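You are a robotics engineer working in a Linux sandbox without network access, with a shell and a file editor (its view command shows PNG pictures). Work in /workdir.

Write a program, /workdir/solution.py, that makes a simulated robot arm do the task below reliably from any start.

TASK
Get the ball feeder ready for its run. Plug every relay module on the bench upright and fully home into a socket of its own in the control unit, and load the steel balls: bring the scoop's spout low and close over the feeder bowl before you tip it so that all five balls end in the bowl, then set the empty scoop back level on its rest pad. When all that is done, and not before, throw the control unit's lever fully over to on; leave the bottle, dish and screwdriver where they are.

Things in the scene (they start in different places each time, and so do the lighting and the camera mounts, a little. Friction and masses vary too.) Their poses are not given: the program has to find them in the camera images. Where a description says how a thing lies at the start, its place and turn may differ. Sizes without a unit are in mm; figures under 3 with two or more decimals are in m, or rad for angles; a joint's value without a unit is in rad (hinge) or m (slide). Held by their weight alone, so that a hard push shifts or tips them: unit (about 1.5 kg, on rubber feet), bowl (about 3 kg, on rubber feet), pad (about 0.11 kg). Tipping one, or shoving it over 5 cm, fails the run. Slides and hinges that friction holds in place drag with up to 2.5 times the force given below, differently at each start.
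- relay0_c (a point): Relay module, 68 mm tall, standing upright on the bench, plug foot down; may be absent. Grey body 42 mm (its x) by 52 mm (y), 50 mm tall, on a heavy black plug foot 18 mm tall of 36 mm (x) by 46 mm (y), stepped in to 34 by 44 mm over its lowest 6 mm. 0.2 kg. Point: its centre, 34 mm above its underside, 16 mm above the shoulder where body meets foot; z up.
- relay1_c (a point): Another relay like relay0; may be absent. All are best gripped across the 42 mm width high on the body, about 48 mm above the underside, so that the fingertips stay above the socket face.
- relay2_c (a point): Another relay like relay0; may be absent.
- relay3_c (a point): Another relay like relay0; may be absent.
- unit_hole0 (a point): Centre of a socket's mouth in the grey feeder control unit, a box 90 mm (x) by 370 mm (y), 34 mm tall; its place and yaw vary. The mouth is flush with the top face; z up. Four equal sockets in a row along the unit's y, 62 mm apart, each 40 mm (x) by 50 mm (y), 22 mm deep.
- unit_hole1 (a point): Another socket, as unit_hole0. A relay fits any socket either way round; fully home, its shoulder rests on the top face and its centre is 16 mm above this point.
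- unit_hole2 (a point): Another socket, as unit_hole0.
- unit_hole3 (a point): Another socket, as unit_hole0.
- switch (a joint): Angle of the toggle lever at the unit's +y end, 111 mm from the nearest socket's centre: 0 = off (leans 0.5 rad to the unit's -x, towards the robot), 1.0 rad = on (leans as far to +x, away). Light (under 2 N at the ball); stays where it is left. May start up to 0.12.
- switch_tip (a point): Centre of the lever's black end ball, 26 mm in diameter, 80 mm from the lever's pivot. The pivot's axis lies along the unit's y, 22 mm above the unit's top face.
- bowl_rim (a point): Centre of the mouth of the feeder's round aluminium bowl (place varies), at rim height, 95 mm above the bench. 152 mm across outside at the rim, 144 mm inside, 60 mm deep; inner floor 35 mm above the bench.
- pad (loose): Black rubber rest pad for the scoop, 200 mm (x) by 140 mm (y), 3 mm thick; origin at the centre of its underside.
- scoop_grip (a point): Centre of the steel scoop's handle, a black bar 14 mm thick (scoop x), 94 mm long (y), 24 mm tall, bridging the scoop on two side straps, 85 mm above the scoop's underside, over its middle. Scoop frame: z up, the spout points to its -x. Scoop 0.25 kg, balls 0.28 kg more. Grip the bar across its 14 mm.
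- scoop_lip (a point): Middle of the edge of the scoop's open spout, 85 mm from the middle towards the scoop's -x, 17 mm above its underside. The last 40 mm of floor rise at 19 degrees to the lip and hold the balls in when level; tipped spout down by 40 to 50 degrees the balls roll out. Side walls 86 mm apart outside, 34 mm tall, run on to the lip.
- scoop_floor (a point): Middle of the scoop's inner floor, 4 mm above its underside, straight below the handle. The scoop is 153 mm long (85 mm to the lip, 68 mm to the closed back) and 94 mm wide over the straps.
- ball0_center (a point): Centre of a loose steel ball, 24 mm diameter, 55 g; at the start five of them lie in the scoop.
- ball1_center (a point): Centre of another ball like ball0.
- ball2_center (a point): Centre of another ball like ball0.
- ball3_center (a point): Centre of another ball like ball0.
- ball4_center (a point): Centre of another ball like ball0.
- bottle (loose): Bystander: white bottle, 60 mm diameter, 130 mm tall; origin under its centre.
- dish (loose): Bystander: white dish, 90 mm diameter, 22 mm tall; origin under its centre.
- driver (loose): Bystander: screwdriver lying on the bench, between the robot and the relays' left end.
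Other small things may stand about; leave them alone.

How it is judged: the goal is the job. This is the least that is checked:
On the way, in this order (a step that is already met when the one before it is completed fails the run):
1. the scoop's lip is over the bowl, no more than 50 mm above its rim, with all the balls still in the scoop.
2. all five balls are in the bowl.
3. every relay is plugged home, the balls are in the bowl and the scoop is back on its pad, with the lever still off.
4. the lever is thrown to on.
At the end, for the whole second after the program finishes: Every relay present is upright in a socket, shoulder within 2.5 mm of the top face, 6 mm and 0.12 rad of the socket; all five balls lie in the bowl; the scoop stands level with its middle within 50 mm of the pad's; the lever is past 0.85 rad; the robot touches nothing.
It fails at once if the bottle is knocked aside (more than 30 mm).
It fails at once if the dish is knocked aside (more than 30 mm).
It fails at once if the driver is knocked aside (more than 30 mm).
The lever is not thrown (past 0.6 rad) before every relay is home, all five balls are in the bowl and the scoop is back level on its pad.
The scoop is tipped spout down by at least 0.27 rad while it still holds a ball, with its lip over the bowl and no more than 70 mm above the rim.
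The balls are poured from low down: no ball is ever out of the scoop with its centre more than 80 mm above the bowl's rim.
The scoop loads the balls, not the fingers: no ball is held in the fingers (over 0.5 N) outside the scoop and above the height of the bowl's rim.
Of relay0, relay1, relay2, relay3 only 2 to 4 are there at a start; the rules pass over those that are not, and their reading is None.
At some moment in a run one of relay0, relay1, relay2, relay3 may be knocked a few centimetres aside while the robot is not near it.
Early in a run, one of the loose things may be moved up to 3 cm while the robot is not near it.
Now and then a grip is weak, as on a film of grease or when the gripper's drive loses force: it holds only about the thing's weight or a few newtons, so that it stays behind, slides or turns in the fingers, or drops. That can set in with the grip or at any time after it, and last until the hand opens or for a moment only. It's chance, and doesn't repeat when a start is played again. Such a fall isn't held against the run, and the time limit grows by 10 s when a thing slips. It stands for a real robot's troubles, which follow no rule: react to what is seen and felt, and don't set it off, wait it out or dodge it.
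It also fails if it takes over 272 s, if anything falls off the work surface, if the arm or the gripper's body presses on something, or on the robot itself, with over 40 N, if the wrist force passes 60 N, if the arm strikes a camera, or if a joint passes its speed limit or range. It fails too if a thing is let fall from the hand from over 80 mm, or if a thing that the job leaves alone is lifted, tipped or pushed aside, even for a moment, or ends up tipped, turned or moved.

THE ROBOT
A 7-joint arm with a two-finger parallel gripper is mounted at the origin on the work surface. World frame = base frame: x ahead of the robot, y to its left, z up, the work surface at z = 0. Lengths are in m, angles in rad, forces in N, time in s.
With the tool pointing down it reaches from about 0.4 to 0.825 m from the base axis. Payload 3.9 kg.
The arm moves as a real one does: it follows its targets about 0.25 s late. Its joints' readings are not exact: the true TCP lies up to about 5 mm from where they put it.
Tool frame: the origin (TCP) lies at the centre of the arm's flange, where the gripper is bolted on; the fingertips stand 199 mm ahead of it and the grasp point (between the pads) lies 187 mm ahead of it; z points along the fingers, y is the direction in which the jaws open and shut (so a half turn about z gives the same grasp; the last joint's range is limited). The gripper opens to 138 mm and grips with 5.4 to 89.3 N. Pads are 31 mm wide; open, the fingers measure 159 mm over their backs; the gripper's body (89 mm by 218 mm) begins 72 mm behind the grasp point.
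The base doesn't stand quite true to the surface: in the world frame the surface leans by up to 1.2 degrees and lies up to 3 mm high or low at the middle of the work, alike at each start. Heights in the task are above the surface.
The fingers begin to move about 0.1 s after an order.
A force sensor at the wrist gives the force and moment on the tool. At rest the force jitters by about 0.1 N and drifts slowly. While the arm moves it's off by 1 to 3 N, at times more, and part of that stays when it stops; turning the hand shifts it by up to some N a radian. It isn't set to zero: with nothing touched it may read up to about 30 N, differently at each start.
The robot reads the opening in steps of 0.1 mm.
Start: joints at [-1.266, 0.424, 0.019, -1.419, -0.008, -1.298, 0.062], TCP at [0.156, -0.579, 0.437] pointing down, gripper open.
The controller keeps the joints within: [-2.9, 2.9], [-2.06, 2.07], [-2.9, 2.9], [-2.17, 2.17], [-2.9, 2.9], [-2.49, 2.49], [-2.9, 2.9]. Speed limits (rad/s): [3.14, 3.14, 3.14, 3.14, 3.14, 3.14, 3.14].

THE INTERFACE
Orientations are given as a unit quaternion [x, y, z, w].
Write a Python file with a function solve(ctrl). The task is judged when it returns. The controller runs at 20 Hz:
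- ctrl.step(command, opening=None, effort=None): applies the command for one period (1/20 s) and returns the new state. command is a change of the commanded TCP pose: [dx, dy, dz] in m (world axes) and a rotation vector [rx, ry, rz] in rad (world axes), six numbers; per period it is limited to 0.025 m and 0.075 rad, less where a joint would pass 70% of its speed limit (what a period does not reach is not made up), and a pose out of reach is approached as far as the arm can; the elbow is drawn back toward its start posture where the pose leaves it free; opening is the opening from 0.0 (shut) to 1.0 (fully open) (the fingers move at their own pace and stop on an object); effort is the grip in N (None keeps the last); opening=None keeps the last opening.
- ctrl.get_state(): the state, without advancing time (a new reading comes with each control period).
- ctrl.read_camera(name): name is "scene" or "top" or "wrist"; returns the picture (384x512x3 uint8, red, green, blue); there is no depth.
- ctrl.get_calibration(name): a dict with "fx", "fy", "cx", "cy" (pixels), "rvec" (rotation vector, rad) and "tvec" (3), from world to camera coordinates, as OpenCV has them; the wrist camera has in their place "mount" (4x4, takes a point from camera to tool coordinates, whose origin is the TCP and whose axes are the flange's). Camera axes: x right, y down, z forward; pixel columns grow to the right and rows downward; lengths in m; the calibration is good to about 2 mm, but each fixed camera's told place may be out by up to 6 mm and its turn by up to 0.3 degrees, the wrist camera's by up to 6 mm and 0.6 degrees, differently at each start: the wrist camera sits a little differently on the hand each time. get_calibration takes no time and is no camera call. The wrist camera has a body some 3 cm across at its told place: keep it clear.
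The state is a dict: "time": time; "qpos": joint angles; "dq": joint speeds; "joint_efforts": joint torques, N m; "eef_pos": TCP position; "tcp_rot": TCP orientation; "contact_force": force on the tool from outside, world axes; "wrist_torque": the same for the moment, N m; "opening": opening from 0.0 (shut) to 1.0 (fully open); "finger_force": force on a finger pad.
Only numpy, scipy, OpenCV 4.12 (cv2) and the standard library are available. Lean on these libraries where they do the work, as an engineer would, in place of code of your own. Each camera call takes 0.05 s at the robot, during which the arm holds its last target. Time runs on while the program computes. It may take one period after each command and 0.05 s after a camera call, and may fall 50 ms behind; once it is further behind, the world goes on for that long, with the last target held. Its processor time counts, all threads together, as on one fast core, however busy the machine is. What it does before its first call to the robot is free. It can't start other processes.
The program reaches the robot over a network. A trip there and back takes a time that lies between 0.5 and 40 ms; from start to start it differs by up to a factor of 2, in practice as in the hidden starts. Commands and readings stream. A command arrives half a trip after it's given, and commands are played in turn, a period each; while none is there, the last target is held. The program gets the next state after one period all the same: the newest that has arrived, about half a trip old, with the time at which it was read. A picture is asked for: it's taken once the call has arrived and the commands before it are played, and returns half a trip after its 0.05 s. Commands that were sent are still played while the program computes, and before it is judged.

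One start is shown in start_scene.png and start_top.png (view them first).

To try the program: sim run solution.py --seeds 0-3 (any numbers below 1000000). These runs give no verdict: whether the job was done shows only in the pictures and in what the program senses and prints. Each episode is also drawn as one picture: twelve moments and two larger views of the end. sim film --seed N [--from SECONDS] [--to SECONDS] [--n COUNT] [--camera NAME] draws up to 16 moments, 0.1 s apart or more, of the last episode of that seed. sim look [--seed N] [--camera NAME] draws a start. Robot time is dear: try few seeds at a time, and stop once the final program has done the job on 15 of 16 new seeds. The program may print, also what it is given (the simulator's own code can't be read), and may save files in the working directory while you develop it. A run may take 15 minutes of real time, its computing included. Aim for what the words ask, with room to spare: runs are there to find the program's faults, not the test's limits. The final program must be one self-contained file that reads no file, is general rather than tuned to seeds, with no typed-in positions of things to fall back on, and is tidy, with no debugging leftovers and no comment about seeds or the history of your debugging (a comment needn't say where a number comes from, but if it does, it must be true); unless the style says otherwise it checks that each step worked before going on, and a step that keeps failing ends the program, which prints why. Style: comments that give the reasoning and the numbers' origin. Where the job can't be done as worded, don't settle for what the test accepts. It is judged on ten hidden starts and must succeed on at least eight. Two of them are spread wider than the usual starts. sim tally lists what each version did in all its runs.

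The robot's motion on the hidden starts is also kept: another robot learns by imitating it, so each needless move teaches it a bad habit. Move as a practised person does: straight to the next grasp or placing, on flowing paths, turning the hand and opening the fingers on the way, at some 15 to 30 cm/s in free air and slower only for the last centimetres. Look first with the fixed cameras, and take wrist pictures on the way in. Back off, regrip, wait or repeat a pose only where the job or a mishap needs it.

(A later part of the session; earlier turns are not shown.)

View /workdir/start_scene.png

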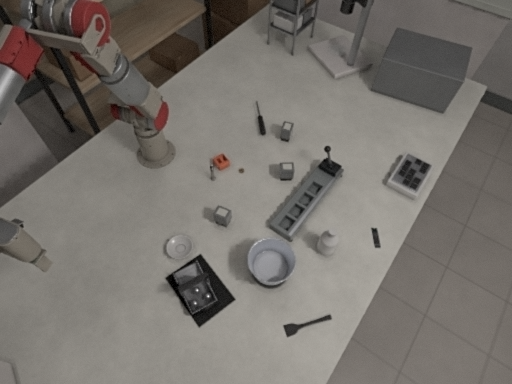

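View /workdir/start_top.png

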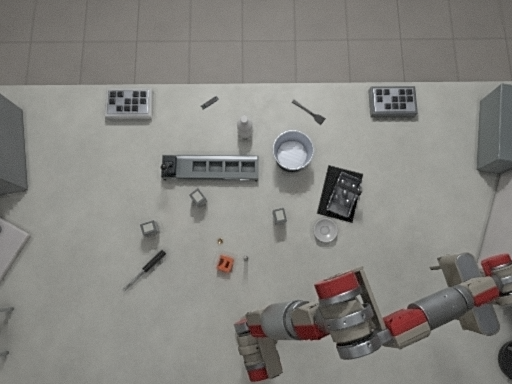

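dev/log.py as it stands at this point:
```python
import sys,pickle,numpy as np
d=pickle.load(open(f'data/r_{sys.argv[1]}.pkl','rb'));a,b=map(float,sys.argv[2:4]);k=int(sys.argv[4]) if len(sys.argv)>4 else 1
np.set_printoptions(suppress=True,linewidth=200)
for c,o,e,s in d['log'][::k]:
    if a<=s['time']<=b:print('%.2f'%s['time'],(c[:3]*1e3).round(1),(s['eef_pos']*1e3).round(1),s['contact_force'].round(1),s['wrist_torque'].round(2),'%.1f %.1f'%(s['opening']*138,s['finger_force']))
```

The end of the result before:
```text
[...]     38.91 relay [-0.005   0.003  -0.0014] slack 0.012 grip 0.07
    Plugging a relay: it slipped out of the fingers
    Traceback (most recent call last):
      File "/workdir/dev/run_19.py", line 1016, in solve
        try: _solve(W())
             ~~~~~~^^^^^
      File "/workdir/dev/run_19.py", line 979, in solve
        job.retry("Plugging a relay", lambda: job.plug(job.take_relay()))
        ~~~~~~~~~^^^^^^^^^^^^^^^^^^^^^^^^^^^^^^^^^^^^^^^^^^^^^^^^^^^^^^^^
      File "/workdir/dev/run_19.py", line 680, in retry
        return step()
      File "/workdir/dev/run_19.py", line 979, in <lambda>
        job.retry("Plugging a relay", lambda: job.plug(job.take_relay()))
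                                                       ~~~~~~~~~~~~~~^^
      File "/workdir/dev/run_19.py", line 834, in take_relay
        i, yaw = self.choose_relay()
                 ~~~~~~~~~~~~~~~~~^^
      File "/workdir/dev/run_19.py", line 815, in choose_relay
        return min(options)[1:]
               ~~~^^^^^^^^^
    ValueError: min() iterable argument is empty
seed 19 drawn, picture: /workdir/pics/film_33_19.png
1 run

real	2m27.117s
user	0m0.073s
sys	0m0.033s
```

```bash
cd /workdir; python3 dev/log.py 19 39.5 42; echo; python3 dev/log.py 13 17.8 22.5 3; echo;  python3 dev/log.py 13 25.8 35 3; python3 dev/log.py 13 99.5 102.5 2; sim film --seed 19 --from 39.5 --to 42 --n 8 --camera wrist
```

```text
39.51 [ 0.   0.  -3.8] [421.4 304.1 298.9] [ -6.  -15.4  15.1] [0.14 0.19 0.26] 66.0 0.0
39.56 [ 0.   0.  -3.6] [420.9 304.7 294.4] [ -5.8 -14.9  14.8] [0.15 0.18 0.26] 66.0 0.0
39.61 [ 0.   0.  -3.4] [420.6 305.1 290. ] [ -6.3 -14.7  14.9] [0.15 0.18 0.25] 66.0 0.0
39.66 [ 0.   0.  -2.9] [420.4 305.3 285.8] [ -6.3 -14.3  14.6] [0.15 0.18 0.24] 66.0 0.0
39.71 [ 0.  0. -2.] [420.2 305.5 281.7] [ -6.2 -14.8  15.1] [0.13 0.17 0.24] 66.0 0.0
39.76 [ 0.  0. -1.] [420.1 305.6 277.9] [ -5.4 -14.3  14.7] [0.13 0.19 0.25] 66.0 0.0
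39.81 [ 0.   0.  -0.3] [420.  305.7 274.4] [ -5.8 -14.1  14.8] [0.15 0.17 0.24] 66.0 0.0
39.86 [ 0.  0. -0.] [419.9 305.8 271.4] [ -5.7 -13.8  15.2] [0.16 0.16 0.25] 66.0 0.0
39.91 [0. 0. 0.] [419.8 305.8 268.9] [ -5.2 -14.7  14.7] [0.16 0.18 0.25] 66.0 0.0
39.96 [0. 0. 0.] [419.8 305.8 267.2] [ -5.6 -14.6  14.4] [0.14 0.16 0.24] 66.0 0.0
40.01 [0. 0. 0.] [419.8 305.8 265.9] [ -6.1 -14.5  14.5] [0.13 0.17 0.25] 66.0 0.0
40.06 [0. 0. 0.] [419.8 305.8 265.1] [ -6.  -14.4  14.8] [0.13 0.16 0.25] 66.0 0.0
40.11 [0. 0. 0.] [419.8 305.8 264.5] [ -5.6 -14.8  14.8] [0.16 0.17 0.25] 64.1 0.0
40.16 [0. 0. 0.] [419.7 305.8 264.1] [ -5.8 -14.6  15.1] [0.16 0.18 0.25] 55.0 0.0
40.21 [0. 0. 0.] [419.6 305.7 263.7] [ -5.7 -14.1  16. ] [-0.04  0.14  0.24] 42.9 1.0
40.26 [0.  0.  0.1] [419.6 305.6 263.7] [ -5.9 -14.4  17.7] [0.27 0.23 0.25] 41.8 45.0
40.31 [0.  0.  0.9] [419.5 305.5 263.7] [ -5.9 -14.6  19.1] [0.22 0.21 0.26] 41.8 45.0
40.36 [0.  0.  2.3] [419.5 305.5 263.6] [ -6.  -14.6  20.7] [0.26 0.23 0.25] 41.8 45.0
40.41 [0.  0.  4.3] [419.3 305.2 263.3] [ -5.2 -14.7  17. ] [0.12 0.08 0.27] 41.9 18.9
40.46 [0.  0.  6.5] [419.3 305.  262.9] [ -5.2 -14.   14.5] [0.21 0.13 0.24] 42.1 5.2
40.51 [0.  0.  8.7] [419.  304.7 263.2] [ -5.1 -14.   15.5] [0.23 0.1  0.25] 42.1 4.2
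40.56 [ 0.   0.  10.7] [418.3 304.3 263.2] [ -6.3 -14.6  14.5] [0.17 0.15 0.25] 42.1 4.1
40.61 [ 0.   0.  12.1] [417.9 304.  264.5] [ -6.9 -14.5  11.7] [0.18 0.21 0.26] 42.1 4.1
40.66 [ 0.   0.  12.9] [418.3 304.  269.2] [ -7.1 -14.5  13. ] [0.17 0.21 0.24] 41.9 4.1
40.71 [ 0.  0. 13.] [419.1 304.2 276.7] [ -6.6 -13.4  14.9] [0.15 0.16 0.23] 22.7 0.0

17.88 [-0.2  0.1 -0.7] [519.8  80.1 312.9] [-3.2 31.6  8.9] [ 0.31  0.12 -0.51] 66.0 0.0
18.03 [-1.   0.4 -4.2] [520.3  80.  311.6] [-2.9 30.9  9.3] [ 0.27  0.12 -0.51] 66.0 0.0
18.18 [-0.5  0.2 -4.9] [521.6  81.1 308.6] [-2.7 30.6  9.6] [ 0.27  0.15 -0.51] 66.0 0.0
18.33 [ 0.   0.  -1.6] [519.4  82.2 297.4] [-2.9 32.8  8.7] [ 0.27  0.16 -0.53] 66.0 0.0
18.48 [0. 0. 0.] [516.9  82.5 285.5] [-2.7 30.7  8. ] [ 0.26  0.12 -0.52] 66.0 0.0
18.63 [0. 0. 0.] [515.9  82.6 280. ] [-2.6 31.2  8.8] [ 0.26  0.11 -0.52] 66.0 0.0
18.78 [0. 0. 0.] [515.5  82.6 278.2] [-2.5 31.   8.8] [ 0.26  0.12 -0.51] 66.0 0.0
18.93 [0. 0. 0.] [515.2  82.5 277.5] [-2.4 31.3  8.5] [ 0.26  0.11 -0.52] 66.0 0.0
19.08 [0. 0. 0.] [514.7  82.4 277. ] [-2.5 31.   8.9] [ 0.25  0.1  -0.51] 66.0 0.0
19.23 [0. 0. 0.] [514.2  82.4 276.6] [-2.5 31.1  9. ] [ 0.26  0.11 -0.53] 66.0 0.0
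19.38 [0. 0. 0.] [513.8  82.3 276.2] [-2.4 31.6  9. ] [ 0.25  0.1  -0.52] 66.0 0.0
19.53 [0. 0. 0.] [513.4  82.2 275.9] [-2.7 31.4  8.9] [ 0.26  0.11 -0.51] 66.0 0.0
19.68 [0. 0. 0.] [514.1  82.3 276.4] [-2.3 31.3  8.8] [ 0.25  0.08 -0.53] 66.0 0.0
19.83 [0. 0. 0.] [514.7  82.5 276.9] [-2.8 31.2  9.2] [ 0.27  0.11 -0.51] 66.0 0.0
19.98 [0. 0. 0.] [515.   82.5 277.1] [-2.5 31.5  9. ] [ 0.26  0.13 -0.51] 66.0 0.0
20.13 [0. 0. 0.] [515.1  82.6 277.2] [-2.8 31.1  9. ] [ 0.25  0.11 -0.51] 66.0 0.0
20.28 [0. 0. 0.] [515.2  82.6 277.2] [-2.7 31.2  8.9] [ 0.26  0.11 -0.51] 66.0 0.0
20.43 [0. 0. 0.] [515.2  82.6 277.2] [-2.6 31.1  8.9] [ 0.26  0.12 -0.52] 66.0 0.0
20.58 [0. 0. 0.] [515.3  82.6 277.2] [-2.5 31.2  8.8] [ 0.26  0.12 -0.51] 66.0 0.0
20.73 [0. 0. 0.] [515.3  82.6 277.3] [-2.5 31.2  8.9] [ 0.26  0.13 -0.53] 66.0 0.0
20.88 [0. 0. 0.] [515.2  82.5 277.2] [-2.7 31.2  8.8] [ 0.25  0.11 -0.52] 66.0 0.0
21.03 [ 0.   0.  -0.5] [515.2  82.5 277.3] [-2.5 31.1  8.8] [ 0.25  0.11 -0.51] 66.0 0.0
21.18 [ 0.   0.  -3.3] [515.6  84.4 277.1] [-2.2 31.5  8.8] [ 0.24  0.1  -0.51] 66.0 0.0
21.33 [ 0.   0.  -4.7] [517.1  87.  276.1] [-0.7 32.1  9.6] [ 0.29 -0.   -0.52] 66.0 0.0
21.48 [ 0.   0.  -2.6] [515.6  86.9 265.8] [-2.4 31.3  8.8] [ 0.24  0.14 -0.52] 66.0 0.0
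21.63 [ 0.   0.  -0.2] [514.6  86.8 254. ] [-2.7 31.3  8. ] [ 0.24  0.14 -0.52] 66.0 0.0
21.78 [0. 0. 0.] [514.2  86.7 246.9] [-2.5 31.   8.5] [ 0.25  0.13 -0.52] 66.0 0.0
21.93 [0. 0. 0.] [514.1  86.6 244.5] [-2.6 31.2  9.1] [ 0.24  0.13 -0.52] 64.1 0.0
22.08 [0.  0.  0.1] [514.   86.6 243.9] [-2.7 31.3 10.3] [ 0.27  0.19 -0.52] 41.9 44.9
22.23 [0.  0.  4.5] [514.   86.6 243.9] [-2.6 31.3 11.7] [ 0.31  0.13 -0.54] 41.9 44.9
22.38 [ 0.   0.  10.7] [513.4  86.5 243.9] [-0.2 31.9  9.5] [ 0.3  -0.24 -0.52] 41.9 44.9

25.93 [ 0.   0.  -1.7] [644.7 153.4 288.2] [-2.7 32.   6.2] [ 0.25 -0.02  0.12] 41.9 44.9
26.07 [ 0.   0.  -1.7] [644.1 153.2 286.4] [-3.  31.9  6.4] [ 0.27 -0.03  0.13] 41.9 44.9
26.23 [ 0.   0.  -1.7] [644.6 153.3 283.6] [-2.1 31.6  6.8] [ 0.28 -0.05  0.12] 41.9 44.9
26.38 [ 0.   0.  -1.4] [644.7 153.3 276. ] [-2.9 32.   6.8] [0.25 0.01 0.12] 41.9 44.9
26.52 [ 0.   0.  -0.1] [645.1 153.4 269.4] [-2.1 32.   6.6] [ 0.27 -0.01  0.14] 41.9 44.9
26.68 [0. 0. 0.] [645.2 153.4 265.4] [-2.8 31.5  5.8] [ 0.25 -0.02  0.14] 41.9 44.9
26.82 [0. 0. 0.] [645.3 153.5 264.1] [-2.8 31.9  6.2] [ 0.26 -0.    0.14] 41.9 44.9
26.98 [0. 0. 0.] [645.4 153.5 263.7] [-2.8 32.   6.4] [ 0.26 -0.01  0.15] 41.9 44.9
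27.21 [-0.  -0.   0.1] [645.4 153.5 263.3] [-2.7 32.   6.7] [ 0.27 -0.    0.13] 41.9 44.9
27.36 [-0.  -0.   0.8] [645.4 153.5 263.3] [-2.9 31.9  7.1] [0.27 0.03 0.12] 41.9 44.9
27.51 [-0.  -0.   1.3] [645.5 153.5 263.2] [-3.  31.9  7.7] [0.24 0.1  0.12] 41.9 44.9
27.66 [-0.  -0.   0.9] [645.5 153.6 263.2] [-2.4 32.1  7.6] [ 0.28 -0.06  0.13] 41.9 44.9
27.81 [-0.  -0.   0.2] [644.6 153.3 264. ] [-2.6 31.6  6. ] [ 0.33 -0.04  0.14] 41.9 44.9
27.96 [0. 0. 0.] [643.7 153.3 267.6] [-2.3 32.3  6.3] [ 0.38 -0.02  0.11] 41.9 44.9
28.11 [0. 0. 0.] [643.7 153.3 270.5] [-2.6 32.2  5.8] [0.35 0.01 0.14] 41.9 44.9
28.26 [0. 0. 0.] [644.6 153.1 272.4] [-2.9 31.7  6.4] [0.28 0.   0.13] 41.9 44.9
28.41 [0. 0. 0.] [644.9 153.2 273. ] [-2.9 31.4  6.2] [ 0.27 -0.01  0.14] 41.9 44.9
28.56 [-0.1  0.  -0. ] [644.9 153.3 273.2] [-3.1 31.8  6.4] [ 0.27 -0.02  0.14] 41.9 44.9
28.71 [-0.3  0.  -0. ] [644.7 153.3 273.3] [-2.7 31.3  6.3] [ 0.26 -0.01  0.13] 41.9 44.9
28.86 [-0.3  0.  -0. ] [644.5 153.4 273.8] [-3.2 31.3  6.4] [0.25 0.04 0.13] 41.9 44.9
29.01 [-0.3  0.  -0. ] [645.  153.8 274.7] [-2.4 31.5  6.1] [0.26 0.01 0.12] 41.9 44.9
29.16 [-0.3  0.  -0. ] [645.2 154.1 275.6] [-2.3 31.7  6.6] [ 0.27 -0.04  0.13] 41.9 44.9
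29.31 [-0.3  0.  -0. ] [643.2 153.8 274.5] [-2.6 31.1  5.4] [0.24 0.02 0.12] 41.9 44.9
29.46 [-0.3  0.  -0. ] [641.8 153.6 273.7] [-2.4 32.   5.9] [ 0.25 -0.01  0.14] 41.9 44.9
29.61 [-0.3  0.  -0. ] [641.1 153.5 273.6] [-2.1 31.5  6.1] [ 0.21 -0.08  0.13] 41.9 44.9
29.76 [-0.1  0.  -0. ] [640.5 153.5 273.4] [-1.6 31.8  6.2] [ 0.23 -0.25  0.11] 41.9 44.9
29.91 [ 0.1 -0.   0. ] [640.2 153.5 273.5] [ 1.7 32.2  3.9] [ 0.34 -1.05  0.11] 41.9 45.0
30.06 [ 0.8 -0.   0. ] [639.8 153.3 273.5] [ 1.4 32.1  4.6] [ 0.39 -1.05  0.12] 41.9 45.0
30.21 [ 1. -0.  0.] [639.6 153.3 273.5] [ 2.1 32.4  4.8] [ 0.46 -1.18  0.11] 41.9 45.0
30.36 [ 0.3 -0.   0. ] [639.  153.2 273.5] [ 1.7 32.5  3.9] [ 0.5  -1.11  0.12] 41.9 45.0
30.51 [0. 0. 0.] [639.8 152.8 275.8] [-2.7 31.7  6.4] [ 0.24 -0.    0.13] 41.9 44.9
30.66 [0. 0. 0.] [641.8 153.  274.9] [-2.8 32.   6.6] [ 0.26 -0.01  0.13] 41.9 44.9
30.81 [0. 0. 0.] [643.7 153.3 274. ] [-2.4 31.4  6. ] [ 0.27 -0.03  0.13] 41.9 44.9
30.96 [0. 0. 0.] [644.  153.5 273.2] [-3.7 31.5  6.6] [0.19 0.29 0.14] 41.9 44.9
31.11 [ 0.1 -0.   0. ] [644.  153.8 272.9] [-5.  31.3  7.3] [0.2  0.56 0.15] 41.9 44.9
31.26 [-0.  0. -0.] [644.1 153.8 272.9] [-6.3 31.2  7.8] [0.16 0.89 0.17] 41.9 44.9
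31.41 [-0.1  0.  -0. ] [644.3 153.7 272.9] [-8.  31.2  8.6] [0.19 1.3  0.17] 41.9 44.9
31.56 [-0.1  0.  -0. ] [644.4 153.7 272.8] [-8.6 31.2  9. ] [0.2  1.43 0.19] 41.9 44.9
31.71 [-0.  0. -0.] [644.4 153.8 272.9] [-8.7 31.3  9. ] [0.2  1.46 0.17] 41.9 44.9
31.86 [0. 0. 0.] [644.4 153.8 272.9] [-8.7 31.2  9.2] [0.18 1.47 0.18] 41.9 44.9
32.01 [0. 0. 0.] [644.4 153.8 272.8] [-8.8 31.1  9. ] [0.17 1.48 0.19] 41.9 44.9
32.16 [0. 0. 0.] [644.4 153.8 272.8] [-8.7 31.2  9. ] [0.17 1.5  0.18] 41.9 44.9
32.31 [0. 0. 0.] [644.4 153.8 272.8] [-8.9 31.1  9. ] [0.17 1.51 0.18] 41.9 44.9
32.46 [-0.  -0.3 -0. ] [644.4 153.8 272.8] [-8.9 31.2  9.2] [0.17 1.54 0.18] 41.9 44.9
32.61 [-0.  -0.3 -0. ] [644.5 153.7 272.7] [-8.8 31.4  8.8] [0.24 1.57 0.2 ] 41.9 44.9
32.76 [-0.  -0.3 -0. ] [644.8 153.5 272.7] [-8.7 31.9  8.3] [0.33 1.39 0.19] 41.9 44.9
32.91 [-0.  -0.3 -0. ] [645.2 153.1 272.7] [-8.1 32.6  7.7] [0.51 1.38 0.21] 41.9 44.9
33.06 [0.  0.3 0. ] [645.2 152.9 272.6] [-8.6 33.4  8.3] [0.71 1.48 0.21] 41.9 44.9
33.21 [0.  0.6 0. ] [645.3 152.9 272.6] [-8.6 33.5  8.4] [0.66 1.49 0.2 ] 41.9 44.9
33.36 [0.  0.1 0. ] [645.2 152.9 272.6] [-8.6 33.   8.4] [0.6  1.49 0.2 ] 41.9 44.9
33.51 [0. 0. 0.] [645.2 152.9 272.6] [-8.6 32.8  8.3] [0.53 1.47 0.2 ] 41.9 44.9
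33.66 [0. 0. 0.] [645.3 153.  272.6] [-8.5 32.6  8.1] [0.51 1.45 0.21] 41.9 44.9
33.81 [0. 0. 0.] [645.3 153.  272.6] [-8.6 32.7  8.4] [0.49 1.48 0.22] 41.9 44.9
33.96 [0. 0. 0.] [645.3 153.1 272.6] [-8.6 32.6  8.5] [0.49 1.47 0.21] 41.9 44.9
34.11 [0.  0.2 0. ] [645.3 153.1 272.6] [-8.7 32.5  8.5] [0.48 1.5  0.21] 41.9 44.9
34.26 [0.  0.3 0. ] [645.3 153.1 272.6] [-8.8 32.6  8.5] [0.46 1.49 0.19] 41.9 44.9
34.41 [0.  0.3 0. ] [645.2 153.2 272.6] [-8.8 32.4  8.4] [0.41 1.5  0.22] 41.9 44.9
34.56 [0.  0.3 0. ] [645.2 153.4 272.6] [-8.7 31.8  8. ] [0.26 1.46 0.2 ] 41.9 44.9
34.71 [0.  0.3 0. ] [645.1 153.7 272.6] [-8.6 31.2  7.8] [0.08 1.41 0.19] 41.9 44.9
34.86 [-0.  -0.2 -0. ] [645.1 154.  272.6] [-8.3 30.6  7.4] [-0.06  1.36  0.17] 41.9 44.9
99.55 [ 4.2 -0.2  0.8] [627.4 267.5 331.2] [-4.9 31.2  9.5] [0.25 0.12 0.13] 44.0 0.0
99.65 [ 3.4 -0.1  0.4] [634.7 266.8 334.2] [-8.  31.5 12.8] [0.33 1.02 0.09] 44.0 2.1
99.75 [ 3.5 -0.1  0.1] [643.2 266.9 336.7] [-4.5 31.7 11.9] [0.34 0.55 0.14] 44.0 1.4
99.85 [ 3.5 -0.1 -0.2] [651.2 266.5 338. ] [-4.7 31.9 10.6] [0.28 0.46 0.15] 44.0 1.1
99.95 [ 3.4 -0.1 -0.5] [658.7 266.3 338.7] [-4.5 31.4 10.6] [0.31 0.39 0.13] 44.0 0.9
100.05 [ 3.2 -0.1 -0.7] [665.9 266.1 338.9] [-4.3 31.3  9.8] [0.29 0.34 0.12] 44.0 0.8
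100.15 [ 2.2 -0.1 -0.7] [672.8 266.  338.5] [-4.8 30.9 10.4] [0.29 0.28 0.14] 44.0 0.7
100.25 [ 1.1 -0.  -0.4] [679.3 265.8 337.5] [-3.4 31.4 10.8] [0.31 0.26 0.13] 44.0 0.6
100.35 [ 0.7 -0.  -0.3] [684.6 265.7 336.4] [-3.5 31.6 10.9] [0.32 0.22 0.14] 44.0 0.6
100.45 [ 0.9 -0.  -0.4] [688.3 265.6 335.5] [-4.1 32.1  9.9] [0.3  0.2  0.15] 44.0 0.6
100.55 [ 0.9 -0.  -0.4] [690.9 265.6 334.8] [-4.1 31.8 10. ] [0.27 0.2  0.14] 44.0 0.5
100.65 [ 0.9 -0.  -0.4] [692.9 265.6 334.2] [-4.  31.3 10.4] [0.29 0.2  0.13] 44.0 0.5
100.75 [ 0.8 -0.  -0.4] [694.8 265.6 333.4] [-4.  31.6  9.7] [0.28 0.19 0.16] 44.0 0.5
100.85 [ 0.3 -0.  -0.2] [696.7 265.6 332.6] [-3.9 32.   9.4] [0.29 0.2  0.13] 44.0 0.5
100.95 [ 0. -0. -0.] [698.4 265.6 331.9] [-4.  32.1  9.7] [0.29 0.18 0.14] 44.0 0.5
101.05 [0. 0. 0.] [699.5 265.5 331.4] [-3.6 31.8  9.5] [0.31 0.18 0.14] 44.0 0.5
101.15 [0. 0. 0.] [700.2 265.5 331.1] [-3.8 32.   9.8] [0.32 0.19 0.13] 44.0 0.5
101.25 [0. 0. 0.] [700.4 265.5 331. ] [-3.9 32.   9.7] [0.3  0.18 0.14] 44.0 0.5
101.35 [0. 0. 0.] [700.6 265.5 331. ] [-4.  32.   9.6] [0.31 0.18 0.14] 44.0 0.5
101.45 [-0.3  0.  -0. ] [700.6 265.5 331. ] [-3.9 31.9  9.6] [0.31 0.18 0.14] 44.0 0.5
101.55 [-1.1  0.  -0. ] [700.6 265.5 330.9] [-4.  31.8  9.6] [0.31 0.18 0.15] 44.0 0.4
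101.65 [-1.4  0.   0.1] [700.6 265.5 330.9] [-3.9 31.8  9.6] [0.31 0.16 0.15] 44.0 0.4
101.75 [-0.7  0.   3. ] [700.7 265.5 330.9] [-4.4 31.7  9.8] [0.28 0.24 0.15] 44.0 0.5
101.85 [-0.1  0.   7.3] [700.3 265.4 329. ] [-3.4 32.1  8.7] [ 0.3  -0.03  0.15] 44.0 0.0
101.95 [0.  0.  9.3] [699.  265.6 330.5] [-1.7 33.1  7.4] [ 0.3  -0.09  0.13] 44.0 0.0
102.05 [0.  0.  7.1] [695.2 264.8 339. ] [-3.7 30.4  7.9] [ 0.28 -0.    0.1 ] 44.0 0.0
102.15 [0.  0.  2.8] [692.9 264.5 353.1] [-4.7 32.2  8.7] [0.31 0.08 0.12] 44.0 0.0
102.25 [0.  0.  0.1] [694.4 264.3 370.1] [-2.5 31.1  9.6] [ 0.3  -0.04  0.14] 44.0 0.0
102.35 [0. 0. 0.] [694.4 264.4 381.1] [-4.1 31.4  9.2] [ 0.3  -0.01  0.13] 44.0 0.0
102.45 [0. 0. 0.] [694.  265.  386.2] [-2.9 32.1  9.3] [ 0.31 -0.05  0.12] 44.0 0.0
picture: /workdir/pics/part_0_19.png
```

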